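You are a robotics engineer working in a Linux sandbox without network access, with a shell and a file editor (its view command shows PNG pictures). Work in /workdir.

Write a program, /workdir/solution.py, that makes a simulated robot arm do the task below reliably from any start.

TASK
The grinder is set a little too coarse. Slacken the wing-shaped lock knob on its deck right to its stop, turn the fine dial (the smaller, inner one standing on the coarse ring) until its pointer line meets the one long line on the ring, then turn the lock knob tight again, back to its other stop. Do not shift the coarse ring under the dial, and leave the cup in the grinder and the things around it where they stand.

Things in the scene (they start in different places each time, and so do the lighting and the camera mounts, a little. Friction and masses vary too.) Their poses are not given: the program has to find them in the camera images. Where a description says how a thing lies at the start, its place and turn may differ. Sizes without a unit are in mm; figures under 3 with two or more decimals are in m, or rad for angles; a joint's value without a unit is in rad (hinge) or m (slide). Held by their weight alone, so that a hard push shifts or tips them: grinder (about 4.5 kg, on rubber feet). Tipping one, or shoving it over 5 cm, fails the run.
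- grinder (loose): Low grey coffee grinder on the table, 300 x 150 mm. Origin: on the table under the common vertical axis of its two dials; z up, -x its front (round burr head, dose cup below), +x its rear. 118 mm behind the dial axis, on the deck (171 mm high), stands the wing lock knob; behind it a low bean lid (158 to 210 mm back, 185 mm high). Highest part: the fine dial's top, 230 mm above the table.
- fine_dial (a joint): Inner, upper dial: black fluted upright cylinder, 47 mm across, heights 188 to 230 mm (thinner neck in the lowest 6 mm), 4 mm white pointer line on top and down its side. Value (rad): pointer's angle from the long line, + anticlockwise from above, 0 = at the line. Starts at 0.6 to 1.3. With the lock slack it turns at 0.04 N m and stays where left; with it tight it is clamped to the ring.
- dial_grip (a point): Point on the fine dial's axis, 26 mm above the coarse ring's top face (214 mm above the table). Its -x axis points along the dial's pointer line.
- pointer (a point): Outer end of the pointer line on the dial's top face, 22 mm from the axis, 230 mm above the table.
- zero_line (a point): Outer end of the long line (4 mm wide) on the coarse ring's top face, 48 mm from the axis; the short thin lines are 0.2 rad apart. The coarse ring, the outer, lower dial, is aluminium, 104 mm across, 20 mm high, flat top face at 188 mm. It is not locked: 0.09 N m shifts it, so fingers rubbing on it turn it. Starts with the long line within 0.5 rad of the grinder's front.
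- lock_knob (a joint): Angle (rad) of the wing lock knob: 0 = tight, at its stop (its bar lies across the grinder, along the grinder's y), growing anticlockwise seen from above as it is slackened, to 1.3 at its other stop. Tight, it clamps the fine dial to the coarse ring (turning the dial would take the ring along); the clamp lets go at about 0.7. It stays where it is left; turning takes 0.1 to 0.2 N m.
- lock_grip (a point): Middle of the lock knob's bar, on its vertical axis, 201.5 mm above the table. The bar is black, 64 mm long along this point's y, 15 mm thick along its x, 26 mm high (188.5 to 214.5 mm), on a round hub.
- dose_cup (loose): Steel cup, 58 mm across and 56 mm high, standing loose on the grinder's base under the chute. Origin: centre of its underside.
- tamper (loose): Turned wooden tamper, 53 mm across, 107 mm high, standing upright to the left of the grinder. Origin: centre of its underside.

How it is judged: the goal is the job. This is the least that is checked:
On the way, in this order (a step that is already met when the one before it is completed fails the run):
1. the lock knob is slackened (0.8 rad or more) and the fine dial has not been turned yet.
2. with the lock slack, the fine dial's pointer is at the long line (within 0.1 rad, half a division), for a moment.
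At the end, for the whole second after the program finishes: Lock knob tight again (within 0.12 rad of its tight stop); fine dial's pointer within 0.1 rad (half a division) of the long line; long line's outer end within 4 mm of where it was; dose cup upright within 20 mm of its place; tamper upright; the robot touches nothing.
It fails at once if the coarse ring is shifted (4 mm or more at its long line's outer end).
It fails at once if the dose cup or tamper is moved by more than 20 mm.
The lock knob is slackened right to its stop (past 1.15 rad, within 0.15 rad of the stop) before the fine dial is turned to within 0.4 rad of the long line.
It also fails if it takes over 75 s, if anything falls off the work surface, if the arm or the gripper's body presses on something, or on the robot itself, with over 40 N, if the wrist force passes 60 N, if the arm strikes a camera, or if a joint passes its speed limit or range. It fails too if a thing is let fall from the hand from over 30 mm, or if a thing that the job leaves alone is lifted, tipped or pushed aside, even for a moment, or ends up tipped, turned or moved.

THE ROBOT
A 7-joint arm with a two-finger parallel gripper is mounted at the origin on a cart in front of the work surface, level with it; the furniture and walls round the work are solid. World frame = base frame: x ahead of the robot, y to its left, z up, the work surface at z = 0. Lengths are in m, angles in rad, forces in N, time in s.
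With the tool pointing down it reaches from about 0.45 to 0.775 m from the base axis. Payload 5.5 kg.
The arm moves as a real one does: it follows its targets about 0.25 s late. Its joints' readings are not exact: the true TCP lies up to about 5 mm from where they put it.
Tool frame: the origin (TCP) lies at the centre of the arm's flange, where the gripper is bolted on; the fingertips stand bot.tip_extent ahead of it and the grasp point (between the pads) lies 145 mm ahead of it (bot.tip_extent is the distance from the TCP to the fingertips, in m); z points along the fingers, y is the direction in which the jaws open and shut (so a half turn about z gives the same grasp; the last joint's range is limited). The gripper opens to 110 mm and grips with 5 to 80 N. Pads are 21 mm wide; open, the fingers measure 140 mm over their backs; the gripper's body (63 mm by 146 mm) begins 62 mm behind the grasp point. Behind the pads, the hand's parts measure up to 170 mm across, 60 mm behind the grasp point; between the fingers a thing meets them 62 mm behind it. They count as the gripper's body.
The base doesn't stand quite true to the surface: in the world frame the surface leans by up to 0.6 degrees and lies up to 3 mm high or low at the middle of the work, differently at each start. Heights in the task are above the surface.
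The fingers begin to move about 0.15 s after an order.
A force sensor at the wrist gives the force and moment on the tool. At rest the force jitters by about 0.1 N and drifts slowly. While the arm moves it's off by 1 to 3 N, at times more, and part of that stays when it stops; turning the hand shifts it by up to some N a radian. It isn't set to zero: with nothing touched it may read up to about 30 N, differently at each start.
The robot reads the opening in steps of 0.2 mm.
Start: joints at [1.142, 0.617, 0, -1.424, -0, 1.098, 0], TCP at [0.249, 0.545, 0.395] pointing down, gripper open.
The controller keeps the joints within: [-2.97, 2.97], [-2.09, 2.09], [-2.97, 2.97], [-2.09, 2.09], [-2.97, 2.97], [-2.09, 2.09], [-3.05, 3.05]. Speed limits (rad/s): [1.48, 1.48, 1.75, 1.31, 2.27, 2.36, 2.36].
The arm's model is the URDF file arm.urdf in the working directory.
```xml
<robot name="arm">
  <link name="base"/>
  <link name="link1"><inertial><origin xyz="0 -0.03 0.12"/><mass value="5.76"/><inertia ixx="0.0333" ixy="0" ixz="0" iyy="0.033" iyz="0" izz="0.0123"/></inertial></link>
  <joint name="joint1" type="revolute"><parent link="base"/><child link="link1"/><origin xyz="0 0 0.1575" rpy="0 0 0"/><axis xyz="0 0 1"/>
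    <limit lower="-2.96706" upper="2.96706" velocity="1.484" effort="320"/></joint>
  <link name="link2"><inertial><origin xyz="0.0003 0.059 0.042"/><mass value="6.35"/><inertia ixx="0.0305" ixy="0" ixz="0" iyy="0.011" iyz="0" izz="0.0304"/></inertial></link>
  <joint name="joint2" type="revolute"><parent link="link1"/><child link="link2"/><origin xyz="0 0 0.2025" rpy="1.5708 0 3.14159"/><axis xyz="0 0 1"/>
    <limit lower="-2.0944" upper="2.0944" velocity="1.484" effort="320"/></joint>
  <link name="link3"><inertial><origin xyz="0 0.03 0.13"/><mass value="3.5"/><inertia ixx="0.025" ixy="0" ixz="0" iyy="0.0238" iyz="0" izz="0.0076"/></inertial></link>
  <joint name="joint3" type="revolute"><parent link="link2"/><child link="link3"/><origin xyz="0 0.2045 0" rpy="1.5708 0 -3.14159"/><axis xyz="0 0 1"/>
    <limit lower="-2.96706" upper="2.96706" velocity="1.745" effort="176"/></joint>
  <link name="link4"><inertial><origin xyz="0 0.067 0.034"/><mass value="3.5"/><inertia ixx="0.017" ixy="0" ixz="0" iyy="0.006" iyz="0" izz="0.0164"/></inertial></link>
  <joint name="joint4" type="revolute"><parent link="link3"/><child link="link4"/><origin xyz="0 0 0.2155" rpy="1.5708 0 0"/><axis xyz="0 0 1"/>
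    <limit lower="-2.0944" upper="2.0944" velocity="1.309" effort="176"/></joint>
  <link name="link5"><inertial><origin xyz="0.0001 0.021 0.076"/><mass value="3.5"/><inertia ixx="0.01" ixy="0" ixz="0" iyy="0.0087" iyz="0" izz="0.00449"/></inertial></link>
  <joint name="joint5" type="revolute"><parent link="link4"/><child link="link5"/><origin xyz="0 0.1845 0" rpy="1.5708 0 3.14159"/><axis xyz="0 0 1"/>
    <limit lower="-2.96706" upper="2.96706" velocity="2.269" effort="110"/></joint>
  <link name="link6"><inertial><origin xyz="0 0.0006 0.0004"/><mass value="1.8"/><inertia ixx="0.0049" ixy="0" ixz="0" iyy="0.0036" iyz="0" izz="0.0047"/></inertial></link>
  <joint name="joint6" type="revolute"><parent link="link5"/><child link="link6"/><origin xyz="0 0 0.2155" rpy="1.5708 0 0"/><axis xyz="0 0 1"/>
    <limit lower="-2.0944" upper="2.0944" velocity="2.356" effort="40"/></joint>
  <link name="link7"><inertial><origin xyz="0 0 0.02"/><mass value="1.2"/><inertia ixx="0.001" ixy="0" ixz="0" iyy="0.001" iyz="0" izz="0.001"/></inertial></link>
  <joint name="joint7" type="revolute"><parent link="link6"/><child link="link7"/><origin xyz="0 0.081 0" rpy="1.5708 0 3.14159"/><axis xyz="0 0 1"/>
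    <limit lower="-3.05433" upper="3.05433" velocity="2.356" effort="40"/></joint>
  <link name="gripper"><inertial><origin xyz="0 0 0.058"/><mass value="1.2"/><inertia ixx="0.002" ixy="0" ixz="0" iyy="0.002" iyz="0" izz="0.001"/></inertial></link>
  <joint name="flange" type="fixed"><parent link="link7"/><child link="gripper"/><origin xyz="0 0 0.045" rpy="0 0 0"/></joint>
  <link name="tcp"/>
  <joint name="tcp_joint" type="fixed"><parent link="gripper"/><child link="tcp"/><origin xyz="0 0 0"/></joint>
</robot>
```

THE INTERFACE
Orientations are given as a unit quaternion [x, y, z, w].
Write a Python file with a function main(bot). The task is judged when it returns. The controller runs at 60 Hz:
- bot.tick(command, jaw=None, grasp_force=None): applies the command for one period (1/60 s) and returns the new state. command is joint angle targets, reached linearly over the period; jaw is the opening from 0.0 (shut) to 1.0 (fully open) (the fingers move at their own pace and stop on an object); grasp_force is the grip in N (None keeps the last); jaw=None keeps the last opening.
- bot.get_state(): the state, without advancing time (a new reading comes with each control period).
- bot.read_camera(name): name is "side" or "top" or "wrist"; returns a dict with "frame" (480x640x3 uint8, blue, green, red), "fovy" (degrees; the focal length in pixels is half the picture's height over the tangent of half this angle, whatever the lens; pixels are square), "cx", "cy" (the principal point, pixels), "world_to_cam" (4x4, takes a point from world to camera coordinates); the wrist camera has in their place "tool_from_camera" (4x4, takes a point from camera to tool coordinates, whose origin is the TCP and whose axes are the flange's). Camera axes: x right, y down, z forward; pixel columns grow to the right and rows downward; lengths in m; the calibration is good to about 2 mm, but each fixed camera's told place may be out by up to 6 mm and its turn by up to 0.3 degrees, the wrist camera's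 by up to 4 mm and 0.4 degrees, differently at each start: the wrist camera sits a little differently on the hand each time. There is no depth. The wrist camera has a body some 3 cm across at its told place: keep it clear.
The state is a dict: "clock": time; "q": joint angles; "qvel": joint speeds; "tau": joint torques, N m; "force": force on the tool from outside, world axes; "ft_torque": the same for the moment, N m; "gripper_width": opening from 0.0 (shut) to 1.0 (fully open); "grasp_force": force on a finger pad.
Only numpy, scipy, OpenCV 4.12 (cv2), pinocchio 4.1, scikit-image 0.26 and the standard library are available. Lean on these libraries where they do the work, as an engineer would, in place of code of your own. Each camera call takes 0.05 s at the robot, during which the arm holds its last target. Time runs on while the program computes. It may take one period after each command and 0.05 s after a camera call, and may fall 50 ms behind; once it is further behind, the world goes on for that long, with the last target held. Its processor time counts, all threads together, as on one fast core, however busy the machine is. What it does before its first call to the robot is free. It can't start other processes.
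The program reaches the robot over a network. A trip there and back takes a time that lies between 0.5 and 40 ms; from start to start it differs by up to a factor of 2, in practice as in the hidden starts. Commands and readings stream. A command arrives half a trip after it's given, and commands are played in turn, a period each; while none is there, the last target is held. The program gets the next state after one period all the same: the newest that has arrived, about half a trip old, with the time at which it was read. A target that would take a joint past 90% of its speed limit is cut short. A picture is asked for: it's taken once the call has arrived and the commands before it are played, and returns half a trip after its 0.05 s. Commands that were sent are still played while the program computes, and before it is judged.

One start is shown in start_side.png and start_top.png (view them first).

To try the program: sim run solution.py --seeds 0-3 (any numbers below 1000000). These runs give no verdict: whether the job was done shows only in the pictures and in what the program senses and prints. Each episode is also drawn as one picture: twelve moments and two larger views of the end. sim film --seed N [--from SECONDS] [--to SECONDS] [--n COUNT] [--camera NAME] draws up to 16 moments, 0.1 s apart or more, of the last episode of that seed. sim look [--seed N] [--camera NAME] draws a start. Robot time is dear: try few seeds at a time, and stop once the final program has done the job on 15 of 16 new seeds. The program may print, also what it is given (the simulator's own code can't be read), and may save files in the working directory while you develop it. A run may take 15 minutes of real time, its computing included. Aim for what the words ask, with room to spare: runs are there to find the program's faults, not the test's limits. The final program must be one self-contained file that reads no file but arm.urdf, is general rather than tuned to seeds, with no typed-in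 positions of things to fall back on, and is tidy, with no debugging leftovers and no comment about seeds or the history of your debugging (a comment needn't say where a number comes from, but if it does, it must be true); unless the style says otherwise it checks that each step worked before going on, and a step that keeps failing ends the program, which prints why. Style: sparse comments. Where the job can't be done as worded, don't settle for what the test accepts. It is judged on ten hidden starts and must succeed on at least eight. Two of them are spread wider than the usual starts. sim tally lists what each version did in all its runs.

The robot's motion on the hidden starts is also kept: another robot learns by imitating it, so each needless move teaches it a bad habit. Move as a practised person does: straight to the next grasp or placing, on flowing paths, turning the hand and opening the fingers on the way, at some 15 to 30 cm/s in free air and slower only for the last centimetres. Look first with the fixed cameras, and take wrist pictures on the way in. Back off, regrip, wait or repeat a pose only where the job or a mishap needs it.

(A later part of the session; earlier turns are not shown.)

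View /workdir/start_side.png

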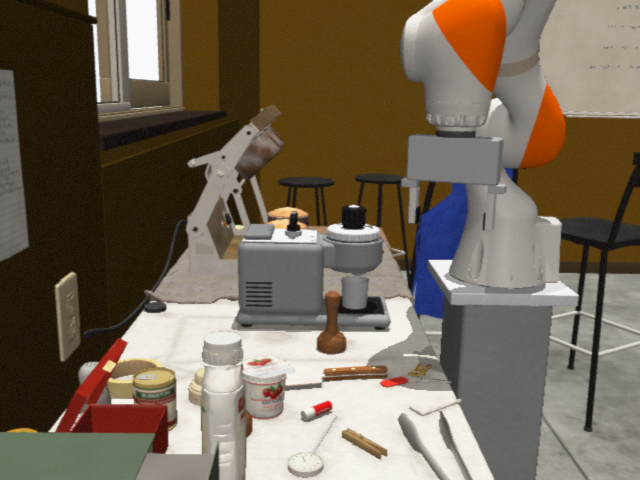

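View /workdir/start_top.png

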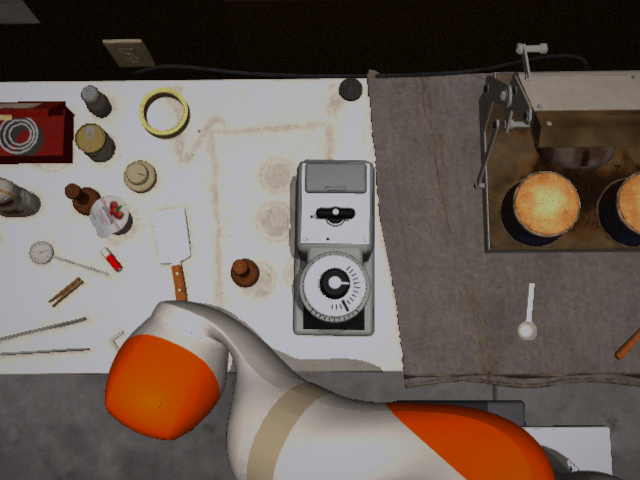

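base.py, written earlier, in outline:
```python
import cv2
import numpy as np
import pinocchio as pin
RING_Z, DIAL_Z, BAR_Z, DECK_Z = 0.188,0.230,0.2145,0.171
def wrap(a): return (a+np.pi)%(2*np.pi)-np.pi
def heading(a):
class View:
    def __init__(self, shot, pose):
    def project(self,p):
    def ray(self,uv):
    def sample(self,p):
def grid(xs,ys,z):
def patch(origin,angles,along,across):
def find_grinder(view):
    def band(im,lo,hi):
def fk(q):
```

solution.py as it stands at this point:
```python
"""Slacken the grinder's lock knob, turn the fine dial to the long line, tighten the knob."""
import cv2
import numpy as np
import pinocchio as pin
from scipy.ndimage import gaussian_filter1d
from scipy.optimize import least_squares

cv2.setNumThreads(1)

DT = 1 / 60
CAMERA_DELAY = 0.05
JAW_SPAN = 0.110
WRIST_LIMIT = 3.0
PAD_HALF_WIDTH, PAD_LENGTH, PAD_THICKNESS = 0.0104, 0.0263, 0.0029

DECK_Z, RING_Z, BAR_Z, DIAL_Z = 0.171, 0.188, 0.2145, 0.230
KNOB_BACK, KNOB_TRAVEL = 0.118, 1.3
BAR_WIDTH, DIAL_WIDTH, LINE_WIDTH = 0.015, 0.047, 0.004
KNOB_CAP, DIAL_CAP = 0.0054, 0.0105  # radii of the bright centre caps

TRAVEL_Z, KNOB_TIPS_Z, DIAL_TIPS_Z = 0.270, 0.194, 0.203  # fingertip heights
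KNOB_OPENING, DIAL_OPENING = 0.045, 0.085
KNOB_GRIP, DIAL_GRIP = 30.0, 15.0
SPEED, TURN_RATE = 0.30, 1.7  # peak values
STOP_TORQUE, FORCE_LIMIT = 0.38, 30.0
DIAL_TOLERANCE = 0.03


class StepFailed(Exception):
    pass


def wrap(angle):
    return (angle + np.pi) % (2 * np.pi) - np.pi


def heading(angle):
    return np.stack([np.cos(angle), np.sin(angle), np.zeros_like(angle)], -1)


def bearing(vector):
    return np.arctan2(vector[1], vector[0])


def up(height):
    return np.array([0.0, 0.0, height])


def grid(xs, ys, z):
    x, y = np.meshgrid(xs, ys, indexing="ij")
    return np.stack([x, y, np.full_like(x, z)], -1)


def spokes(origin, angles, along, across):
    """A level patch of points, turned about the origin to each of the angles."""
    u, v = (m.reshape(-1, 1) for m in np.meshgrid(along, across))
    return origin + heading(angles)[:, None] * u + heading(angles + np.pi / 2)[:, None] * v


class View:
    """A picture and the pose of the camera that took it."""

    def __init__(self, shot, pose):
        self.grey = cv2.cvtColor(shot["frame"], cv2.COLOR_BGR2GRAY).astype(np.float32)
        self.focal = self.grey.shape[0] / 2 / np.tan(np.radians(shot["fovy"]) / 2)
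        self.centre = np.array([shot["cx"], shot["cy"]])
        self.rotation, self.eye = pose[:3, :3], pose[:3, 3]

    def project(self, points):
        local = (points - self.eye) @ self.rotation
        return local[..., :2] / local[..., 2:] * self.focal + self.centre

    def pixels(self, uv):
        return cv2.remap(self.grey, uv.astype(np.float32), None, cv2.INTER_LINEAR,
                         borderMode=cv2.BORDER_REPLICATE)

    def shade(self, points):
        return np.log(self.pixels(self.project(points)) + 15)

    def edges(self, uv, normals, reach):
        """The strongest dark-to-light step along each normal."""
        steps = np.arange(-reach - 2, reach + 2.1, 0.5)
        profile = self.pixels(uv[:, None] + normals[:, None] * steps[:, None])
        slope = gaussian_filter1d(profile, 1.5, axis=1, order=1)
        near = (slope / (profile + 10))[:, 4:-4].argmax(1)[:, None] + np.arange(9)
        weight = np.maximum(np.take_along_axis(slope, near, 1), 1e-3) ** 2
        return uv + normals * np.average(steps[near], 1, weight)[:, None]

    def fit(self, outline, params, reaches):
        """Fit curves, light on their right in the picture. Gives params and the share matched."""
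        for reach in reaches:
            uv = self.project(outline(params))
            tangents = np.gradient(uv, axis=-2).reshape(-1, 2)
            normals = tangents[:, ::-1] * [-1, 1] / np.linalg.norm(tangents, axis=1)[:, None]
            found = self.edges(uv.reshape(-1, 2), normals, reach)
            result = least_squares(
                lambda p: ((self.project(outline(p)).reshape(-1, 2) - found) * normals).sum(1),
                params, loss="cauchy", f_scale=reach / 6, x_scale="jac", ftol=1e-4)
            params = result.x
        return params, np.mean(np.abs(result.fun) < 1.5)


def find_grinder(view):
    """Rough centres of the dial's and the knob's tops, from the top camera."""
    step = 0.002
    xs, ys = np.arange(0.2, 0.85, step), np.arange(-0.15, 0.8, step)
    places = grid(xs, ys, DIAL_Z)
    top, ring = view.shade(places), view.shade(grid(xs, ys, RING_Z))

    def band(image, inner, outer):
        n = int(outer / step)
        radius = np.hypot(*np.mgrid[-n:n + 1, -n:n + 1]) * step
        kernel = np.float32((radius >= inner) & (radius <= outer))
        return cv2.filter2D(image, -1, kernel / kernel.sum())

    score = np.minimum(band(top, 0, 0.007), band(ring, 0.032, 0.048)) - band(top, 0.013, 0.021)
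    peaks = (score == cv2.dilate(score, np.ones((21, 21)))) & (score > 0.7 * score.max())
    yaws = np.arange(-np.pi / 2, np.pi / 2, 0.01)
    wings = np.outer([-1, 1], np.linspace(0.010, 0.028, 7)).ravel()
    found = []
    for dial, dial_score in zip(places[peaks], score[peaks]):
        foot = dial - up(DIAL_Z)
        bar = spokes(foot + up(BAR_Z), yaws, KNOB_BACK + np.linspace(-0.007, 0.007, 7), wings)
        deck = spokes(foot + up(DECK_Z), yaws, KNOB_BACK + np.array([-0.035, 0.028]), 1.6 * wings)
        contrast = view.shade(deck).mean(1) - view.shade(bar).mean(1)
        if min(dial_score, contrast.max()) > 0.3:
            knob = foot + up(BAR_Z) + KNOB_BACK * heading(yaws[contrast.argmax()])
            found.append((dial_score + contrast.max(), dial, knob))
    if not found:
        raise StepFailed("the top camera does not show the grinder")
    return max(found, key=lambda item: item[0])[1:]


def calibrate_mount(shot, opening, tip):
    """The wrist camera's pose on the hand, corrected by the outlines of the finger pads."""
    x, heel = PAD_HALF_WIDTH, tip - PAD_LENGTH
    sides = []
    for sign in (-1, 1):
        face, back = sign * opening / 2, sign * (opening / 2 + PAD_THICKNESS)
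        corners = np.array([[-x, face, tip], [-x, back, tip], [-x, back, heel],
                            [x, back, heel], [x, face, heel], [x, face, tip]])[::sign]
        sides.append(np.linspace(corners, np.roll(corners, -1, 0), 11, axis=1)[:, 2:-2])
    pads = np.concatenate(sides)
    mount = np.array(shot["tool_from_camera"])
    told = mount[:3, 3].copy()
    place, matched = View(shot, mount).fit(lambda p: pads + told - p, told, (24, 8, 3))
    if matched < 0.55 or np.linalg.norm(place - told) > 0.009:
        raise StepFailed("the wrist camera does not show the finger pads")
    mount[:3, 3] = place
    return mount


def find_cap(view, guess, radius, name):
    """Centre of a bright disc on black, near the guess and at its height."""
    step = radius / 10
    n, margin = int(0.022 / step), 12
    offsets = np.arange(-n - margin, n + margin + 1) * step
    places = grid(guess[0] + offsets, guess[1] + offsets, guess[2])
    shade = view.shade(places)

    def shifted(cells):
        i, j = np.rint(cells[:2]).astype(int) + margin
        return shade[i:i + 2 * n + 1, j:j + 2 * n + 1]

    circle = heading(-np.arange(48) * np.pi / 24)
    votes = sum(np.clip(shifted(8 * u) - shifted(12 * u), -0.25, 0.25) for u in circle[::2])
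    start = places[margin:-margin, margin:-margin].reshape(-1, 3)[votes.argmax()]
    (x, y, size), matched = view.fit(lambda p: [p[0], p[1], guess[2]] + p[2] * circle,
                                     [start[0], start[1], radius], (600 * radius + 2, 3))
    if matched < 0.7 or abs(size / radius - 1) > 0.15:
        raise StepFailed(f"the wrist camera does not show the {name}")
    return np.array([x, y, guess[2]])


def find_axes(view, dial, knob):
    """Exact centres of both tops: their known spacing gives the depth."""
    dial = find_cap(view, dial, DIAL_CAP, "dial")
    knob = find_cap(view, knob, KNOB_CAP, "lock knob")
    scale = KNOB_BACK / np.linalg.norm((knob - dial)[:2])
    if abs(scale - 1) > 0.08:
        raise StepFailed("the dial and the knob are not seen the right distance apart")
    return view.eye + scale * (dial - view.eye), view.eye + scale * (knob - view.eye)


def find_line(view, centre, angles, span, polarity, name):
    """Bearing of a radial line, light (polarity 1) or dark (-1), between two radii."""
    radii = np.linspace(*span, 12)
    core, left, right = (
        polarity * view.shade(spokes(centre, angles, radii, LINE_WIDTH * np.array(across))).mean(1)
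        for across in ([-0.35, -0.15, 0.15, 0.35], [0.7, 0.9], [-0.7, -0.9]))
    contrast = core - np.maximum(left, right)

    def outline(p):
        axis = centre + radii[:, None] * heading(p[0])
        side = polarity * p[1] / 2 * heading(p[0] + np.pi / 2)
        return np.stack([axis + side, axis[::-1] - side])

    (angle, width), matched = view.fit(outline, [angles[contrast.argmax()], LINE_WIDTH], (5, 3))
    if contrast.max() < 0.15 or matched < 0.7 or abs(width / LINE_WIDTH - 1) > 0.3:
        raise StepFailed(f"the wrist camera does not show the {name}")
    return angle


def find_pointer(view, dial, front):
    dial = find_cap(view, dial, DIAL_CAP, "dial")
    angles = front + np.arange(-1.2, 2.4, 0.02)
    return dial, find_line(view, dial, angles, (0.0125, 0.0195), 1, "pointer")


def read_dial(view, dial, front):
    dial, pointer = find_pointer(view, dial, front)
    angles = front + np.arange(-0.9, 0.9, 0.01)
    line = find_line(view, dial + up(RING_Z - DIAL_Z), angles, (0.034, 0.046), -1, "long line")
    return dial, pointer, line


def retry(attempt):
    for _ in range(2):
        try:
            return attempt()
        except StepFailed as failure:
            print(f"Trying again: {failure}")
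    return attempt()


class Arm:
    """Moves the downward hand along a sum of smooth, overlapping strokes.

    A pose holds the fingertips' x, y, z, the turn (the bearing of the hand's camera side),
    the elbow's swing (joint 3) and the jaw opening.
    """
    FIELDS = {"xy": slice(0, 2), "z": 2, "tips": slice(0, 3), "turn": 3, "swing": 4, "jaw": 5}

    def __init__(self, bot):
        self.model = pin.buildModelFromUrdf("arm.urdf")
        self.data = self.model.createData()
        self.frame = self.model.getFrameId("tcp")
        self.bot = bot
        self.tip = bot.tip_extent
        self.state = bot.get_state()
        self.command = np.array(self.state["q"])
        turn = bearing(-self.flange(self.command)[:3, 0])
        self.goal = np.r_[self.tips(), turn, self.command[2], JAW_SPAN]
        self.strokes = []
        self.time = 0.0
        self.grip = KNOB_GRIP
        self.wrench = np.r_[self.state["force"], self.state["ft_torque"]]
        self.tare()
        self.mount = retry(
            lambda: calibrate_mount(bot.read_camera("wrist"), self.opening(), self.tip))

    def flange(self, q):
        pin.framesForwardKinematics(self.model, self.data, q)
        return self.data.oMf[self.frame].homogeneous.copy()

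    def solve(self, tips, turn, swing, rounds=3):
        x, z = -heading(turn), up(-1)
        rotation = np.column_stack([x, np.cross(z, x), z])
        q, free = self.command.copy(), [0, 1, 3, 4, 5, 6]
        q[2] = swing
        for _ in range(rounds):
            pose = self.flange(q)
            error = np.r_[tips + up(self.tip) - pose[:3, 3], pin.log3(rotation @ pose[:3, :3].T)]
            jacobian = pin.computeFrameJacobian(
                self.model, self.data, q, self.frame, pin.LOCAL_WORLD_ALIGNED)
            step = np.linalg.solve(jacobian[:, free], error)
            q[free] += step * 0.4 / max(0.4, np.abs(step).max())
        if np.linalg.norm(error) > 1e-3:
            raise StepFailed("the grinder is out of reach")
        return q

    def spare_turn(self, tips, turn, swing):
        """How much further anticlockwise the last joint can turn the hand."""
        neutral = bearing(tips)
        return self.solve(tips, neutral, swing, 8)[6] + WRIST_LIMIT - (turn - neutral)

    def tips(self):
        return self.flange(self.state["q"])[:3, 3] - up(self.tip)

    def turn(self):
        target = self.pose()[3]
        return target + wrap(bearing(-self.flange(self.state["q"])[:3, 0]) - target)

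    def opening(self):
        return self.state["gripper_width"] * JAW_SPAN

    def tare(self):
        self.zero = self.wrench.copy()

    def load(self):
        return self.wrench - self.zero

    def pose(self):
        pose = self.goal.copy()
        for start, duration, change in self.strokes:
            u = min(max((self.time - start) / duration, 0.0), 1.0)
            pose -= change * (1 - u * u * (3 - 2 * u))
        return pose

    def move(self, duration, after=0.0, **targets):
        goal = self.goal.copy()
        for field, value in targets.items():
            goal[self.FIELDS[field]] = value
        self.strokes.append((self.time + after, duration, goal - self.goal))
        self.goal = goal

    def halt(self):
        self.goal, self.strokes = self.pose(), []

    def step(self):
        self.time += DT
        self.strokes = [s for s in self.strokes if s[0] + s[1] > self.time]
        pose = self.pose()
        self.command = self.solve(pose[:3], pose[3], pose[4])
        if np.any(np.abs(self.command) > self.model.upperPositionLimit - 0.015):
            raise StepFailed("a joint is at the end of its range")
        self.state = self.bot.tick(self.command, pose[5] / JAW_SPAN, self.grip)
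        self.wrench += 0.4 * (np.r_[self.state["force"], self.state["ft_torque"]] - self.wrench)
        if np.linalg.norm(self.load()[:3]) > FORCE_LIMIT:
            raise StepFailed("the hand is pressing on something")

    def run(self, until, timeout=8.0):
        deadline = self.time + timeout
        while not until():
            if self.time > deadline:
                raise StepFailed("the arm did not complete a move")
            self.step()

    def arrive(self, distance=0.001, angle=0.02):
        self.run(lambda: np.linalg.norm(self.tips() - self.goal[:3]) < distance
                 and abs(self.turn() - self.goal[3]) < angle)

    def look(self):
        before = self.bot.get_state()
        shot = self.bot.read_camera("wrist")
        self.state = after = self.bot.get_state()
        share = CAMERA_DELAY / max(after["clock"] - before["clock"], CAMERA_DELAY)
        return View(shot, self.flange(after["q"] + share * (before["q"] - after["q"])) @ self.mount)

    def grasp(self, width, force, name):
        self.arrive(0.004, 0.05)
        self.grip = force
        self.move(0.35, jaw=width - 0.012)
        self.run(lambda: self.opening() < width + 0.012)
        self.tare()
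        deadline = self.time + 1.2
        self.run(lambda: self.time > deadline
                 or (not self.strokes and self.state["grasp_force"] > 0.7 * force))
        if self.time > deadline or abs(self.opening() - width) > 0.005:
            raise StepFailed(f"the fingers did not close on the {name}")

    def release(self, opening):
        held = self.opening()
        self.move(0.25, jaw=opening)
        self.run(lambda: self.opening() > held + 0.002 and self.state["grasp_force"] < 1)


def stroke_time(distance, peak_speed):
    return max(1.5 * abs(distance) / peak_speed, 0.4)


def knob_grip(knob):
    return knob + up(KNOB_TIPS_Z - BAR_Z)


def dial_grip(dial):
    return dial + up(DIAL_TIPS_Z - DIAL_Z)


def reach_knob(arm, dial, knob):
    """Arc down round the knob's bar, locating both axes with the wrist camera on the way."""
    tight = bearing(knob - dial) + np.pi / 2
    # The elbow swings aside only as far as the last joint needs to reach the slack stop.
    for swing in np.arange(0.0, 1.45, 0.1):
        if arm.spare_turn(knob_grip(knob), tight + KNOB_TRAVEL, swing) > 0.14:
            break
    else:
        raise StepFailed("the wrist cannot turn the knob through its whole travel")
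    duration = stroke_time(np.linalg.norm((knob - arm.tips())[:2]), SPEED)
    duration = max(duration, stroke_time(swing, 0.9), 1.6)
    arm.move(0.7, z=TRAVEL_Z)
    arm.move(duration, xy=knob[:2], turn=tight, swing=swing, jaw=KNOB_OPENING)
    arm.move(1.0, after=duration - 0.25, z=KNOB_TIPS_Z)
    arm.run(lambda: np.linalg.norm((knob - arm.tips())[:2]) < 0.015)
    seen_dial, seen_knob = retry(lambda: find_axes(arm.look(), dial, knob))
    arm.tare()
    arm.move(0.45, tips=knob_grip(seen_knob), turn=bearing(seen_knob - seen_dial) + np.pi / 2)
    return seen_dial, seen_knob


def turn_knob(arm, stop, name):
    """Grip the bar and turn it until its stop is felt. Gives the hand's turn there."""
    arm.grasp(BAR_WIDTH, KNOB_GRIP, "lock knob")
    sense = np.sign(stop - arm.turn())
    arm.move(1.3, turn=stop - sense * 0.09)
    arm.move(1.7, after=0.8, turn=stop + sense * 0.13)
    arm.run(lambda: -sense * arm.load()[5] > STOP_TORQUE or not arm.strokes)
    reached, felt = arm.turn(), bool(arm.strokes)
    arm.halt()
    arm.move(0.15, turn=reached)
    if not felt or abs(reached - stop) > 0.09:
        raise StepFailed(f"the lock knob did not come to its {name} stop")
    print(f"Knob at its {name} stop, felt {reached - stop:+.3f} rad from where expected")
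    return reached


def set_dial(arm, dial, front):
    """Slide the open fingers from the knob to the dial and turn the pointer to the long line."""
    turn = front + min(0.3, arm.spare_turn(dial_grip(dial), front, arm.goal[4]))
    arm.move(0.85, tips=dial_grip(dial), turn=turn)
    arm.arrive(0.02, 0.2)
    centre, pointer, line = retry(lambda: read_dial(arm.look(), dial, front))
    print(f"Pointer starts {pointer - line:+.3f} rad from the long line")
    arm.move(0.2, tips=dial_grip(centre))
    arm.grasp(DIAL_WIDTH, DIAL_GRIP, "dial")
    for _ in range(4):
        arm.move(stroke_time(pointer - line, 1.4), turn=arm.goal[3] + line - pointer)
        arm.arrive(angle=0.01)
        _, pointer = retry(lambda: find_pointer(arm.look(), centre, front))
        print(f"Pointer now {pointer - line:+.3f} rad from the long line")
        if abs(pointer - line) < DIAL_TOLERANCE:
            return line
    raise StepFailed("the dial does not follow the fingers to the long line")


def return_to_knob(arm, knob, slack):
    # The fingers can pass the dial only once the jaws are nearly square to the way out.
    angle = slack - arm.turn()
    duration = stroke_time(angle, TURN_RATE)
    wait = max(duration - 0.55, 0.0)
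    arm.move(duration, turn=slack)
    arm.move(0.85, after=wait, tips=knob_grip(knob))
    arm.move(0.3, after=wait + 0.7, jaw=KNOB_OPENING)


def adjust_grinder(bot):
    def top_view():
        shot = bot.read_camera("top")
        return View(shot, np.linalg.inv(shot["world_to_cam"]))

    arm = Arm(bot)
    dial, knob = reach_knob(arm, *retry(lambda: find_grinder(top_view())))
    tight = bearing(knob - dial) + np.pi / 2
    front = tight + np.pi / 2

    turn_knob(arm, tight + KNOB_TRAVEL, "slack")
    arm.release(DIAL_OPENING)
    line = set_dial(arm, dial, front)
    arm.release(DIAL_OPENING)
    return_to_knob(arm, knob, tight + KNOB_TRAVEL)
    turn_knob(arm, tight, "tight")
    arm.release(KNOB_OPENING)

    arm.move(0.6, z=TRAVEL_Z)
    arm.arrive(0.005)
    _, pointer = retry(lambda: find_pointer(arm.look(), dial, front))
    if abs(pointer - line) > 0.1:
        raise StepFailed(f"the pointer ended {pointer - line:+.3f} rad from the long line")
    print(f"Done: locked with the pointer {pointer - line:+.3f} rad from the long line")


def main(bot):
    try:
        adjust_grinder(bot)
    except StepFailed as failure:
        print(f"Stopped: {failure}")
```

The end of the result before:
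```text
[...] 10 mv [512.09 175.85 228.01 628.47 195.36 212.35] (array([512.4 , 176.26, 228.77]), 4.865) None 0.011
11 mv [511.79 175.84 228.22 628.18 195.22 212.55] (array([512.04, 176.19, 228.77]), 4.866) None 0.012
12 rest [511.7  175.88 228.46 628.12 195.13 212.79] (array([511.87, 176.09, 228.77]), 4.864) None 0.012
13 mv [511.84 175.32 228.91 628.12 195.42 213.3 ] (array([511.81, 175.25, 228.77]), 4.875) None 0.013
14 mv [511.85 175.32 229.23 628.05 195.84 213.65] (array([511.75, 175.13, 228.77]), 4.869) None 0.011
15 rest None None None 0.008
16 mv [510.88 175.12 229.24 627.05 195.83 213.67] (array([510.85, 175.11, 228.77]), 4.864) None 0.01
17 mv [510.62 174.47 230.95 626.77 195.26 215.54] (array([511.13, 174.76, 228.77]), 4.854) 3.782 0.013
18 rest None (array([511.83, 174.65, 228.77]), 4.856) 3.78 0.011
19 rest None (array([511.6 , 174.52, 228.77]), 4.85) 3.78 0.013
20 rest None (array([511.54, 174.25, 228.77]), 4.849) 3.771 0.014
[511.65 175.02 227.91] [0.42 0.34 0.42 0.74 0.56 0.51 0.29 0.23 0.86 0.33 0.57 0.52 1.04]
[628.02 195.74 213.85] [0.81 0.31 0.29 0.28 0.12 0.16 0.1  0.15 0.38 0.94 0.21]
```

```bash
cd /workdir; cat > wrap.txt <<'E'

_main=main
def main(bot):
    import pickle,time
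    log=[];shots=[]
    class B:
        tip_extent=bot.tip_extent
        def get_state(s): return bot.get_state()
        def tick(s,q,j,f):
            st=bot.tick(q,j,f); log.append((q.copy(),j,st)); return st
        def read_camera(s,n):
            a=bot.get_state(); c=bot.read_camera(n); shots.append((n,a,c,bot.get_state())); return c
    try: _main(B())
    finally: pickle.dump((shots,log),open('/workdir/d/run_%08x.pkl'%int(shots[1][2]['frame'].astype(np.int64).sum()),'wb')); print('%08x'%int(shots[1][2]['frame'].astype(np.int64).sum()))
E
cat > show.py <<'E'
from base import *
import pickle,glob,os,sys
np.set_printoptions(precision=2,suppress=True,linewidth=180)
f=sorted(glob.glob('d/run_%s*'%(sys.argv[1] if sys.argv[1:] else '')),key=os.path.getmtime)[-1]
sh,log=pickle.load(open(f,'rb')); s0=log[0][2]
for q,j,s in log[100::5]:
    T=fk(s['q']);print('%.2f'%s['clock'],(T[:3,3]*1e3-[0,0,157.5]).round(1),'q7 %.3f %.3f jaw %.0f %.1f g %.1f'%(q[6],s['q'][6],j*110,s['gripper_width']*110,s['grasp_force']),(s['force']-s0['force']).round(1),'%.2f'%(s['ft_torque']-s0['ft_torque'])[2])
ims=[s[2]['frame'] for s in sh[1:]]; ims+=[ims[0]*0]*6
cv2.imwrite('pics/w.png',np.vstack([np.hstack(ims[:3]),np.hstack(ims[3:6])]))
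E
cat solution.py wrap.txt > dev.py; sim run dev.py --seeds 1; python show.py
```

View /workdir/pics/w.png

```text
seed 1: ran (14.93 s)
  peaks (forces smoothed over 0.04 s; joint_speed as a share of its limit): {'wrist_N': 7.47, 'joint_speed': 0.57}
  printed:
    Knob at its slack stop, felt +0.007 rad from where expected
    Pointer starts +0.875 rad from the long line
    Pointer now +0.010 rad from the long line
    Knob at its tight stop, felt -0.006 rad from where expected
    Done: locked with the pointer -0.006 rad from the long line
    0561c0cf
seed 1 drawn, picture: /workdir/pics/film_19_1.png
1 run
1.82 [510.  365.1 270.1] q7 -1.105 -0.947 jaw 49 56.4 g 0.0 [1.  1.5 1.1] -0.04
1.90 [525.7 354.  270.1] q7 -1.137 -1.002 jaw 47 53.3 g 0.0 [0.9 0.6 1.6] -0.03
1.98 [539.7 344.1 270.1] q7 -1.161 -1.050 jaw 46 50.6 g 0.0 [ 0.  -0.   0.4] -0.03
2.07 [551.6 335.6 269.9] q7 -1.175 -1.090 jaw 45 48.6 g 0.0 [0.6 0.2 0.2] -0.03
2.15 [561.2 328.6 268.8] q7 -1.178 -1.123 jaw 45 46.8 g 0.0 [1.2 1.2 0.1] -0.03
2.32 [572.6 320.3 261.8] q7 -1.178 -1.161 jaw 45 45.1 g 0.0 [1.7 0.1 0.5] -0.05
2.40 [574.9 318.6 257.3] q7 -1.181 -1.170 jaw 45 45.1 g 0.0 [ 0.6 -0.5  0.8] -0.04
2.48 [576.3 317.6 252.9] q7 -1.186 -1.174 jaw 45 45.1 g 0.0 [0.6 0.5 0.2] -0.05
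2.57 [577.6 316.4 246.7] q7 -1.191 -1.178 jaw 45 45.1 g 0.0 [ 0.   0.9 -0.2] -0.04
2.65 [579.4 314.7 238.9] q7 -1.196 -1.182 jaw 45 45.1 g 0.0 [0.3 0.8 1.1] -0.05
2.73 [581.5 312.6 230.4] q7 -1.197 -1.186 jaw 45 45.1 g 0.0 [-0.2 -0.3  0.9] -0.05
2.82 [583.5 310.4 221.7] q7 -1.197 -1.190 jaw 45 45.1 g 0.0 [-0.3 -0.3  1.1] -0.04
2.90 [585.  308.8 213.6] q7 -1.197 -1.193 jaw 45 45.1 g 0.0 [-0.2  0.3 -0.2] -0.04
2.98 [585.9 307.9 206.5] q7 -1.197 -1.195 jaw 45 45.1 g 0.0 [-0.4  0.1 -0.8] -0.05
3.07 [586.3 307.4 201. ] q7 -1.197 -1.196 jaw 45 45.1 g 0.0 [-0.3  0.  -0.9] -0.04
3.15 [586.5 307.1 197.5] q7 -1.197 -1.197 jaw 45 45.1 g 0.0 [ 0.3  0.4 -0.2] -0.04
3.23 [586.6 307.  195.6] q7 -1.197 -1.197 jaw 39 45.1 g 0.0 [ 0.4  0.4 -0.7] -0.05
3.32 [586.7 306.9 194.7] q7 -1.197 -1.197 jaw 25 45.1 g 0.0 [-0.   0.3 -0.3] -0.05
3.40 [586.7 306.9 194.2] q7 -1.197 -1.197 jaw 11 42.4 g 0.0 [0.1 0.2 0.2] -0.03
3.48 [586.7 306.9 193.9] q7 -1.197 -1.197 jaw 3 32.6 g 0.0 [0.2 0.4 0. ] -0.04
3.57 [586.7 306.8 193.8] q7 -1.197 -1.197 jaw 3 19.1 g 0.0 [-0.   0.3 -0.2] -0.05
3.65 [586.5 306.9 193.8] q7 -1.203 -1.197 jaw 3 14.9 g 30.0 [-5.8 -1.   3.4] -0.04
3.73 [586.5 306.9 193.8] q7 -1.233 -1.197 jaw 3 14.9 g 30.0 [-5.9 -1.1  3.9] -0.04
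3.82 [586.5 306.9 193.8] q7 -1.287 -1.202 jaw 3 14.9 g 30.0 [-5.5 -1.   3.9] -0.15
3.90 [586.5 306.9 193.8] q7 -1.361 -1.218 jaw 3 14.9 g 30.0 [-6.4 -0.9  3.9] -0.16
3.98 [586.5 306.9 193.8] q7 -1.451 -1.251 jaw 3 14.9 g 30.0 [-6.  -0.5  3.7] -0.17
4.07 [586.5 306.9 193.8] q7 -1.553 -1.302 jaw 3 14.9 g 30.0 [-4.9 -0.1  4.1] -0.18
4.15 [586.6 306.9 193.8] q7 -1.664 -1.372 jaw 3 14.9 g 30.0 [-4.1 -1.1  4.1] -0.19
4.23 [586.6 306.9 193.8] q7 -1.779 -1.456 jaw 3 14.9 g 30.0 [-3.5 -1.   2.7] -0.20
4.32 [586.6 306.9 193.8] q7 -1.895 -1.553 jaw 3 14.9 g 30.0 [-2.2 -0.6  2.5] -0.22
4.40 [586.6 306.9 193.8] q7 -2.008 -1.658 jaw 3 14.9 g 30.0 [-2.8  0.8  4.1] -0.23
4.48 [586.6 306.9 193.8] q7 -2.116 -1.768 jaw 3 14.9 g 30.0 [-1.8  1.1  2.7] -0.26
4.57 [586.7 306.9 193.8] q7 -2.215 -1.879 jaw 3 14.9 g 30.0 [-0.1  1.   2.4] -0.26
4.65 [586.7 306.9 193.8] q7 -2.303 -1.989 jaw 3 14.9 g 30.0 [0.8 0.6 2. ] -0.27
4.73 [586.7 306.9 193.8] q7 -2.375 -2.094 jaw 3 14.9 g 30.0 [0.6 2.2 2.2] -0.28
4.82 [586.7 306.9 193.8] q7 -2.426 -2.191 jaw 3 14.9 g 30.0 [0.3 2.7 0.6] -0.29
4.90 [586.7 307.  193.8] q7 -2.453 -2.276 jaw 3 14.9 g 30.0 [0.5 3.  0.7] -0.29
4.98 [586.7 307.  193.8] q7 -2.467 -2.345 jaw 3 14.9 g 30.0 [0.2 2.4 1.4] -0.30
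5.07 [586.7 307.  193.8] q7 -2.482 -2.395 jaw 3 14.9 g 30.0 [0.4 3.3 0.5] -0.30
5.15 [586.7 307.  193.8] q7 -2.498 -2.430 jaw 3 14.9 g 30.0 [1.2 3.4 0.8] -0.31
5.23 [586.7 307.  193.8] q7 -2.514 -2.455 jaw 3 14.9 g 30.0 [1.4 4.6 0.1] -0.31
5.32 [586.7 307.  193.8] q7 -2.530 -2.475 jaw 3 14.9 g 30.0 [0.8 3.8 0.6] -0.31
5.40 [586.7 307.  193.8] q7 -2.546 -2.494 jaw 3 14.9 g 30.0 [ 0.9  3.6 -0. ] -0.32
5.48 [586.7 307.  193.8] q7 -2.549 -2.511 jaw 7 14.9 g 30.4 [0.7 4.4 0.2] -0.98
5.57 [586.7 307.  193.8] q7 -2.511 -2.527 jaw 40 15.1 g 30.9 [2.2 4.7 0.1] -1.11
5.65 [586.8 307.  193.8] q7 -2.504 -2.533 jaw 76 15.1 g 31.1 [ 1.6  4.4 -0.7] -1.12
5.73 [586.7 306.9 193.8] q7 -2.505 -2.526 jaw 85 23.5 g 0.0 [-0.4  0.9  0. ] -0.17
5.82 [586.7 306.8 193.7] q7 -2.523 -2.517 jaw 85 52.6 g 0.0 [-0.2  0.5 -0.1] -0.18
5.90 [586.4 306.9 193.7] q7 -2.564 -2.512 jaw 85 78.4 g 0.0 [ 0.3  0.9 -0. ] -0.18
5.98 [584.2 306.5 193.9] q7 -2.620 -2.519 jaw 85 83.9 g 0.0 [-0.2 -0.  -0.3] -0.18
6.07 [578.8 306.  194.3] q7 -2.687 -2.540 jaw 85 84.8 g 0.0 [ 1.9 -0.3  1.3] -0.18
6.15 [569.8 305.1 195. ] q7 -2.758 -2.578 jaw 85 85.0 g 0.0 [ 1.8  1.3 -0.4] -0.19
6.23 [557.8 303.9 196. ] q7 -2.828 -2.628 jaw 85 85.0 g 0.0 [-0.   2.4  0.3] -0.18
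6.32 [543.4 302.5 197.2] q7 -2.891 -2.688 jaw 85 85.0 g 0.0 [-0.3  0.7 -1.2] -0.18
6.40 [527.9 300.9 198.5] q7 -2.943 -2.752 jaw 85 85.0 g 0.0 [0.3 2.8 0.9] -0.18
6.48 [512.3 299.3 199.7] q7 -2.978 -2.816 jaw 85 85.0 g 0.0 [-0.7  0.1 -1.3] -0.19
6.57 [498.1 297.7 200.8] q7 -2.990 -2.874 jaw 85 85.0 g 0.0 [-2.   1.4  0.4] -0.18
6.72 [479.2 295.5 202.2] q7 -2.990 -2.950 jaw 85 85.0 g 0.0 [-1.9 -0.7  0.8] -0.19
6.81 [474.4 294.8 202.5] q7 -2.990 -2.970 jaw 85 85.0 g 0.0 [-1.1  1.  -1.1] -0.18
6.89 [471.9 294.5 202.6] q7 -2.990 -2.980 jaw 80 85.0 g 0.0 [-0.4  0.2 -0.3] -0.18
6.97 [470.8 294.4 202.7] q7 -2.990 -2.985 jaw 65 85.0 g 0.0 [-0.7  0.9  0.1] -0.19
7.06 [470.3 294.4 202.7] q7 -2.990 -2.988 jaw 48 83.2 g 0.0 [-0.   0.7 -0.2] -0.19
7.14 [470.1 294.5 202.7] q7 -2.990 -2.989 jaw 36 73.3 g 0.0 [-0.   0.8  0. ] -0.19
7.22 [470.1 294.5 202.7] q7 -2.990 -2.990 jaw 35 57.3 g 0.0 [ 0.   0.5 -0.1] -0.19
7.31 [470.  294.6 202.7] q7 -2.989 -2.990 jaw 35 46.2 g 15.0 [0.2 0.5 0.1] -0.18
7.39 [470.  294.6 202.7] q7 -2.962 -2.990 jaw 35 46.2 g 15.0 [ 0.2  0.3 -0.2] -0.21
7.47 [470.  294.6 202.7] q7 -2.903 -2.988 jaw 35 46.2 g 15.0 [0.4 0.3 0.3] -0.14
7.56 [470.  294.6 202.7] q7 -2.818 -2.974 jaw 35 46.2 g 15.0 [ 0.1 -0.  -0.3] -0.13
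7.64 [470.  294.5 202.7] q7 -2.715 -2.940 jaw 35 46.2 g 15.0 [-0.1 -0.2 -0. ] -0.12
7.72 [470.  294.5 202.7] q7 -2.602 -2.883 jaw 35 46.2 g 15.0 [ 0.9 -0.8  0.3] -0.13
7.81 [470.  294.5 202.7] q7 -2.486 -2.805 jaw 35 46.2 g 15.0 [ 0.2 -0.5  1.2] -0.12
7.89 [470.  294.5 202.7] q7 -2.374 -2.711 jaw 35 46.2 g 15.0 [ 0.8 -1.4 -0.3] -0.12
7.97 [470.  294.4 202.7] q7 -2.273 -2.607 jaw 35 46.2 g 15.0 [ 1.3 -2.   1.3] -0.13
8.06 [470.1 294.4 202.7] q7 -2.192 -2.499 jaw 35 46.2 g 15.0 [-0.3 -1.3  0.7] -0.11
8.14 [470.1 294.3 202.7] q7 -2.136 -2.395 jaw 35 46.2 g 15.0 [ 0.8 -4.   1.7] -0.11
8.22 [470.  294.3 202.7] q7 -2.115 -2.302 jaw 35 46.2 g 15.0 [-0.1 -4.2  1. ] -0.11
8.31 [470.  294.3 202.7] q7 -2.115 -2.226 jaw 35 46.2 g 15.0 [-0.8 -4.3  2.3] -0.11
8.39 [470.  294.3 202.7] q7 -2.115 -2.175 jaw 35 46.2 g 15.0 [-0.1 -5.7  2.5] -0.10
8.47 [470.  294.3 202.7] q7 -2.115 -2.146 jaw 35 46.2 g 15.0 [-0.1 -5.4  1.5] -0.10
8.56 [470.  294.2 202.7] q7 -2.115 -2.131 jaw 35 46.2 g 15.0 [-0.5 -5.6  2.1] -0.09
8.72 [470.  294.2 202.7] q7 -2.115 -2.119 jaw 37 46.2 g 15.0 [-0.6 -5.8  2.2] -0.09
8.80 [470.  294.2 202.7] q7 -2.115 -2.117 jaw 58 46.2 g 15.0 [-0.6 -5.8  2.2] -0.09
8.88 [470.  294.2 202.7] q7 -2.115 -2.116 jaw 80 46.2 g 15.0 [-0.6 -5.8  2.4] -0.09
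8.97 [470.  294.4 202.7] q7 -2.115 -2.115 jaw 85 49.5 g 0.0 [-0.1  0.6  0. ] -0.15
9.05 [470.  294.6 202.7] q7 -2.151 -2.115 jaw 85 68.2 g 0.0 [ 0.1  0.6 -0.1] -0.14
9.13 [470.2 294.5 202.7] q7 -2.239 -2.117 jaw 85 81.7 g 0.0 [-0.7  0.5  0.2] -0.16
9.22 [471.8 294.8 202.6] q7 -2.342 -2.137 jaw 85 84.4 g 0.0 [-0.7  0.5  0.9] -0.17
9.30 [476.6 295.4 202.3] q7 -2.427 -2.185 jaw 85 84.8 g 0.0 [-0.5  1.2  0.2] -0.16
9.38 [484.9 296.3 201.7] q7 -2.461 -2.256 jaw 85 85.0 g 0.0 [-2.8  0.   0.1] -0.16
9.47 [496.5 297.7 200.9] q7 -2.472 -2.331 jaw 85 85.0 g 0.0 [-1.9  1.5 -0.3] -0.16
9.55 [510.5 299.3 199.9] q7 -2.481 -2.390 jaw 85 85.0 g 0.0 [0.  1.7 0.8] -0.16
9.63 [525.9 301.  198.7] q7 -2.489 -2.429 jaw 85 85.0 g 0.0 [-1.1  0.1  0.1] -0.16
9.72 [541.6 302.6 197.5] q7 -2.495 -2.454 jaw 82 85.0 g 0.0 [0.6 0.2 0.4] -0.16
9.80 [556.1 304.1 196.4] q7 -2.497 -2.471 jaw 68 85.0 g 0.0 [ 1.1 -0.3  2.2] -0.17
9.88 [568.2 305.3 195.3] q7 -2.497 -2.482 jaw 53 84.1 g 0.0 [1.5 0.3 0.2] -0.18
9.97 [576.7 306.  194.7] q7 -2.497 -2.489 jaw 45 75.5 g 0.0 [ 0.8  0.7 -0.9] -0.17
10.05 [581.6 306.4 194.1] q7 -2.497 -2.493 jaw 45 61.0 g 0.0 [1.7 1.  0.7] -0.17
10.13 [584.1 306.6 193.9] q7 -2.497 -2.495 jaw 43 49.1 g 0.0 [0.7 0.5 0.2] -0.18
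10.22 [585.4 306.7 193.8] q7 -2.497 -2.496 jaw 31 45.7 g 0.0 [0.6 0.3 0.3] -0.18
10.30 [586.1 306.8 193.8] q7 -2.497 -2.497 jaw 17 44.4 g 0.0 [0.5 0.3 0.1] -0.17
10.38 [586.4 306.8 193.7] q7 -2.497 -2.497 jaw 5 37.3 g 0.0 [0.3 0.5 0.1] -0.17
10.47 [586.6 306.8 193.7] q7 -2.497 -2.497 jaw 3 24.6 g 0.0 [0.1 0.5 0. ] -0.17
10.55 [586.6 307.  193.7] q7 -2.497 -2.497 jaw 3 14.9 g 30.0 [ 1.9  3.  -0.4] -0.21
10.63 [586.7 307.  193.7] q7 -2.477 -2.497 jaw 3 14.9 g 30.0 [ 0.7  3.4 -0.8] -0.21
10.72 [586.7 307.  193.7] q7 -2.432 -2.496 jaw 3 14.9 g 30.0 [ 0.3  3.2 -0.5] -0.10
10.80 [586.7 307.  193.7] q7 -2.365 -2.485 jaw 3 14.9 g 30.0 [-0.   3.7 -0.7] -0.07
10.88 [586.7 307.  193.7] q7 -2.281 -2.459 jaw 3 14.9 g 30.0 [ 0.1  2.9 -0.6] -0.06
10.97 [586.7 307.  193.7] q7 -2.184 -2.415 jaw 3 14.9 g 30.0 [0.1 3.  0.7] -0.05
11.05 [586.7 307.  193.7] q7 -2.076 -2.353 jaw 3 14.9 g 30.0 [-1.   2.5  0.7] -0.04
11.13 [586.7 307.  193.7] q7 -1.962 -2.274 jaw 3 14.9 g 30.0 [-0.4  2.4 -0.3] -0.04
11.22 [586.7 306.9 193.7] q7 -1.846 -2.182 jaw 3 14.9 g 30.0 [-0.7  2.4  0.7] -0.03
11.30 [586.7 306.9 193.7] q7 -1.731 -2.080 jaw 3 14.9 g 30.0 [-1.9  2.2  0.9] -0.02
11.38 [586.6 306.9 193.7] q7 -1.621 -1.971 jaw 3 14.9 g 30.0 [-1.8  0.6  1.4] -0.01
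11.47 [586.6 306.9 193.7] q7 -1.518 -1.860 jaw 3 14.9 g 30.0 [-1.5 -0.   0.2] 0.01
11.55 [586.6 306.9 193.7] q7 -1.425 -1.749 jaw 3 14.9 g 30.0 [-3.3 -0.9  2.6] 0.02
11.63 [586.6 306.9 193.7] q7 -1.346 -1.642 jaw 3 14.9 g 30.0 [-4.8 -0.9  1.9] 0.02
11.72 [586.6 306.9 193.7] q7 -1.286 -1.542 jaw 3 14.9 g 30.0 [-4.  -2.3  2.5] 0.04
11.80 [586.5 306.9 193.7] q7 -1.249 -1.451 jaw 3 14.9 g 30.0 [-4.5 -0.3  2.7] 0.04
11.88 [586.5 306.9 193.7] q7 -1.233 -1.375 jaw 3 14.9 g 30.0 [-6.1 -0.6  3.8] 0.06
11.97 [586.5 306.9 193.7] q7 -1.218 -1.318 jaw 3 14.9 g 30.0 [-5.  -2.3  3. ] 0.06
12.05 [586.5 306.9 193.7] q7 -1.203 -1.277 jaw 3 14.9 g 30.0 [-5.3 -1.5  2.9] 0.07
12.13 [586.5 306.9 193.7] q7 -1.187 -1.249 jaw 3 14.9 g 30.0 [-6.1 -1.3  2.7] 0.08
12.22 [586.5 306.9 193.7] q7 -1.171 -1.227 jaw 3 14.9 g 30.0 [-5.8 -1.3  3.6] 0.07
12.30 [586.5 306.9 193.7] q7 -1.155 -1.208 jaw 3 14.9 g 30.0 [-6.2 -1.3  3.6] 0.08
12.38 [586.5 306.9 193.7] q7 -1.139 -1.191 jaw 3 14.9 g 30.1 [-6.2 -1.8  2.9] 0.44
12.47 [586.5 306.9 193.7] q7 -1.169 -1.174 jaw 14 14.9 g 30.5 [-5.9 -3.   3.7] 0.79
12.55 [586.5 306.8 193.7] q7 -1.191 -1.162 jaw 34 15.1 g 30.9 [-5.4 -3.   3.9] 0.88
12.63 [586.5 306.8 193.7] q7 -1.191 -1.165 jaw 45 15.1 g 30.6 [-5.9 -2.6  3.9] 0.75
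12.72 [586.7 306.9 193.7] q7 -1.191 -1.175 jaw 45 24.6 g 0.0 [-0.2 -0.1  0.7] -0.05
12.80 [586.7 306.8 193.7] q7 -1.191 -1.182 jaw 45 39.5 g 0.0 [0.1 0.2 0.1] -0.04
12.88 [586.7 306.8 194.4] q7 -1.191 -1.186 jaw 45 44.0 g 0.0 [ 0.3  0.2 -0.8] -0.04
12.97 [586.7 306.8 197.8] q7 -1.191 -1.189 jaw 45 44.8 g 0.0 [ 0.2  0.5 -0.7] -0.04
13.05 [586.7 306.9 205. ] q7 -1.191 -1.190 jaw 45 45.1 g 0.0 [-0.5  0.7 -0.7] -0.05
13.13 [586.8 306.9 215.8] q7 -1.191 -1.190 jaw 45 45.1 g 0.0 [0.6 1.8 0.5] -0.04
13.22 [586.9 307.  228.8] q7 -1.191 -1.191 jaw 45 45.1 g 0.0 [ 1.9 -0.4  1.1] -0.04
13.30 [587.  307.  242.2] q7 -1.191 -1.191 jaw 45 45.1 g 0.0 [1.2 1.4 0.9] -0.05
13.38 [587.  307.  253.6] q7 -1.191 -1.191 jaw 45 45.1 g 0.0 [-0.1  1.   0.5] -0.04
13.47 [586.9 307.  261.3] q7 -1.191 -1.191 jaw 45 45.1 g 0.0 [-0.3 -0.6  1.6] -0.04
13.55 [586.8 306.9 265.6] q7 -1.191 -1.191 jaw 45 45.1 g 0.0 [0.  0.4 1.1] -0.04
```

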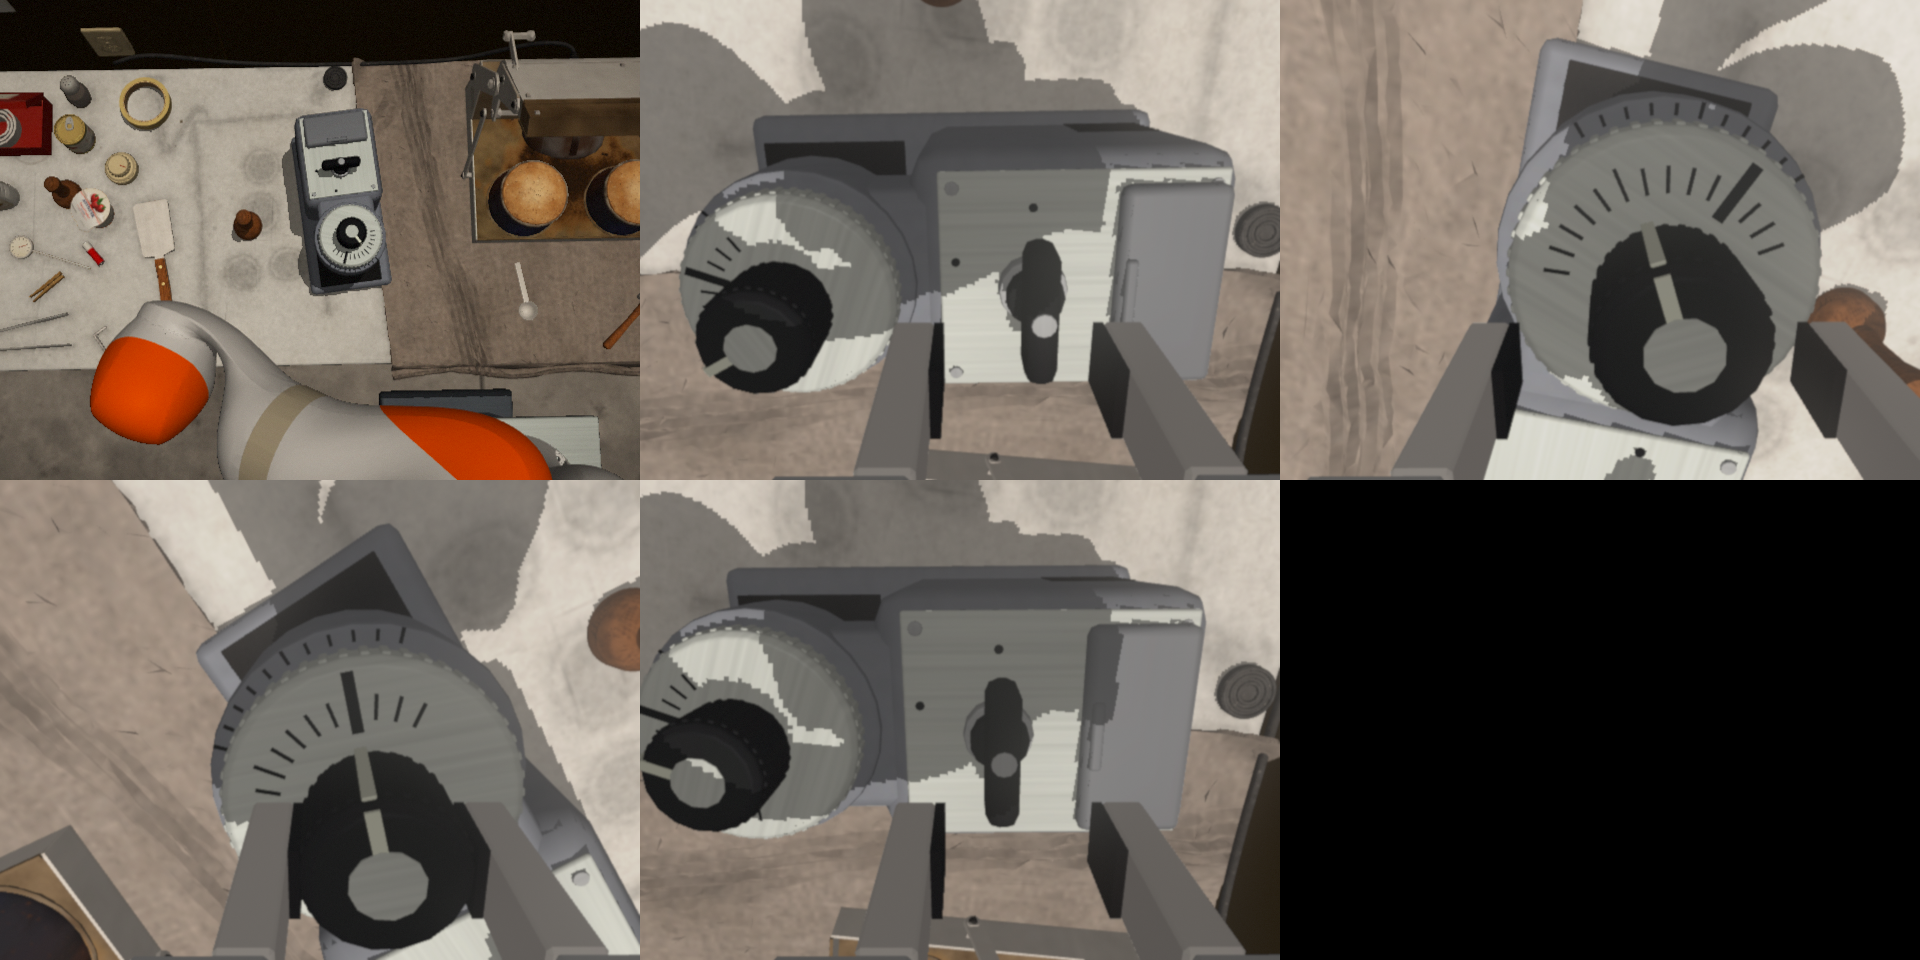

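```bash
cd /workdir; python - <<'E'
s=open('solution.py').read()
def r(a,b):
    global s
    assert s.count(a)==1,a
    s=s.replace(a,b)
r("TRAVEL_Z, KNOB_TIPS_Z, DIAL_TIPS_Z = 0.270, 0.194, 0.203","TRAVEL_Z, KNOB_TIPS_Z, DIAL_TIPS_Z, CLEAR_Z = 0.275, 0.194, 0.203, 0.295")
r("= 0.045, 0.085","= 0.058, 0.085")
r("= 30.0, 15.0","= 25.0, 15.0")
r("STOP_TORQUE, FORCE_LIMIT = 0.38, 30.0","STOP_TORQUE, JAM_TORQUE, FORCE_LIMIT = 0.18, 0.75, 35.0")
r("distance=0.001,","distance=0.003,")
r(" Gives the hand's turn there.","")
r("""    arm.run(lambda: -sense * arm.load()[5] > STOP""","""    arm.run(lambda: sense * (stop - arm.turn()) < 0.1 or abs(arm.load()[5]) > JAM_TORQUE)
    if sense * (stop - arm.turn()) > 0.1:
        raise StepFailed(f"the lock knob jams short of its {name} stop")
    # The torque reading drifts as the hand turns, so the stop is a rise over the running torque.
    arm.tare()
    arm.run(lambda: -sense * arm.load()[5] > STOP""")
r("    return reached\n","")
r("""    arm.move(0.6, z=TRAVEL_Z)
""","""    arm.move(0.7, z=CLEAR_Z)
""")
open('solution.py','w').write(s)
E
cat > t5.py <<'E'
from solution import *
import pickle,glob
S=lambda u:(lambda u:u*u*(3-2*u))(np.clip(u,0,1))
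def clear(d,a):
    x,y=d*np.cos(a),abs(d*np.sin(a))
    return (np.hypot(np.maximum(abs(x)-11,0),np.maximum(np.maximum(42.5-y,y-58),0))-23.5).min()
t=np.arange(0,3,.005)
for e in(-.3,-.7,-1,-1.3,-1.6):
    D=stroke_time(-.27-e,TURN_RATE);w=max(D-.55,0)
    print('return',e,clear(118*S((t-w)/.85),e+(-.27-e)*S(t/D)).round(1))
for a in(.3,0,-.3): print('in',a,clear(118*(1-S(t/.85)),-.27+(a+.27)*S(t/.85)).round(1))
rng=np.random.default_rng(0);errs=[]
for f in glob.glob('d/start*'):
    c=pickle.load(open(f,'rb'))['wrist'];m=calibrate_mount(c,.11,.1575);v=View(c,m)
    P=np.array([[x,y,z] for x in(-.0104,.0104) for y,z in((-.055,.1575),(-.055,.1312),(-.07,.1575),(-.07,.08),(-.058,.08))])
    keep=cv2.fillConvexPoly(np.zeros((480,640),np.uint8),cv2.convexHull(np.int32(np.rint(v.project(P)))),1)
    keep=cv2.erode(keep,np.ones((3,3)))>0
    for k in range(10):
        im=c['frame'].copy(); p=(int(rng.uniform(530,640)),int(rng.uniform(300,450)));R=int(rng.uniform(40,90))
        cv2.circle(im,p,R+60,(190,)*3,-1);cv2.circle(im,p,R,(16,)*3,-1); im[keep]=c['frame'][keep]
        try: errs.append(np.linalg.norm((calibrate_mount({**c,'frame':im},.11,.1575)-m)[:3,3])*1e3)
        except StepFailed: errs.append(99)
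print(np.sort(errs)[-25:].round(1))
E
python t5.py; cat solution.py wrap.txt > dev.py; sim run dev.py --seeds 12-15
```

```text
return -0.3 14.3
return -0.7 11.0
return -1 6.6
return -1.3 8.2
return -1.6 9.3
in 0.3 15.7
in 0 18.7
in -0.3 14.0
[0.4 0.4 0.4 0.4 0.5 0.5 0.5 0.5 0.5 0.5 0.6 0.6 0.6 0.6 0.7 0.7 0.7 0.7
 0.7 0.7 0.8 0.8 3.5 3.6 3.6]
seed 12: ran (16.37 s)
  peaks (forces smoothed over 0.04 s; joint_speed as a share of its limit): {'wrist_N': 4.46, 'joint_speed': 0.66}
  printed:
    Knob at its slack stop, felt +0.015 rad from where expected
    Pointer starts +1.232 rad from the long line
    Pointer now -0.001 rad from the long line
    Knob at its tight stop, felt -0.005 rad from where expected
    Done: locked with the pointer -0.004 rad from the long line
    0561a09e
seed 13: ran (6.72 s)
  peaks (forces smoothed over 0.04 s; joint_speed as a share of its limit): {'wrist_N': 11.18, 'joint_speed': 0.57}
  printed:
    Knob at its slack stop, felt +0.010 rad from where expected
    Stopped: the grinder is out of reach
    0589f5c5
seed 14: ran (6.89 s)
  peaks (forces smoothed over 0.04 s; joint_speed as a share of its limit): {'wrist_N': 1.48, 'joint_speed': 0.57}
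  printed:
    Knob at its slack stop, felt +0.013 rad from where expected
    Stopped: the grinder is out of reach
    05e04845
seed 15: ran (14.69 s)
  peaks (forces smoothed over 0.04 s; joint_speed as a share of its limit): {'wrist_N': 13.29, 'joint_speed': 0.57}
  printed:
    Knob at its slack stop, felt +0.010 rad from where expected
    Trying again: the wrist camera does not show the dial
    Pointer starts +0.762 rad from the long line
    Pointer now +0.004 rad from the long line
    Knob at its tight stop, felt -0.006 rad from where expected
    Done: locked with the pointer -0.007 rad from the long line
    05b2b31b
seed 12 drawn, picture: /workdir/pics/film_23_12.png
seed 13 drawn, picture: /workdir/pics/film_23_13.png
seed 14 drawn, picture: /workdir/pics/film_23_14.png
seed 15 drawn, picture: /workdir/pics/film_23_15.png
4 run
```

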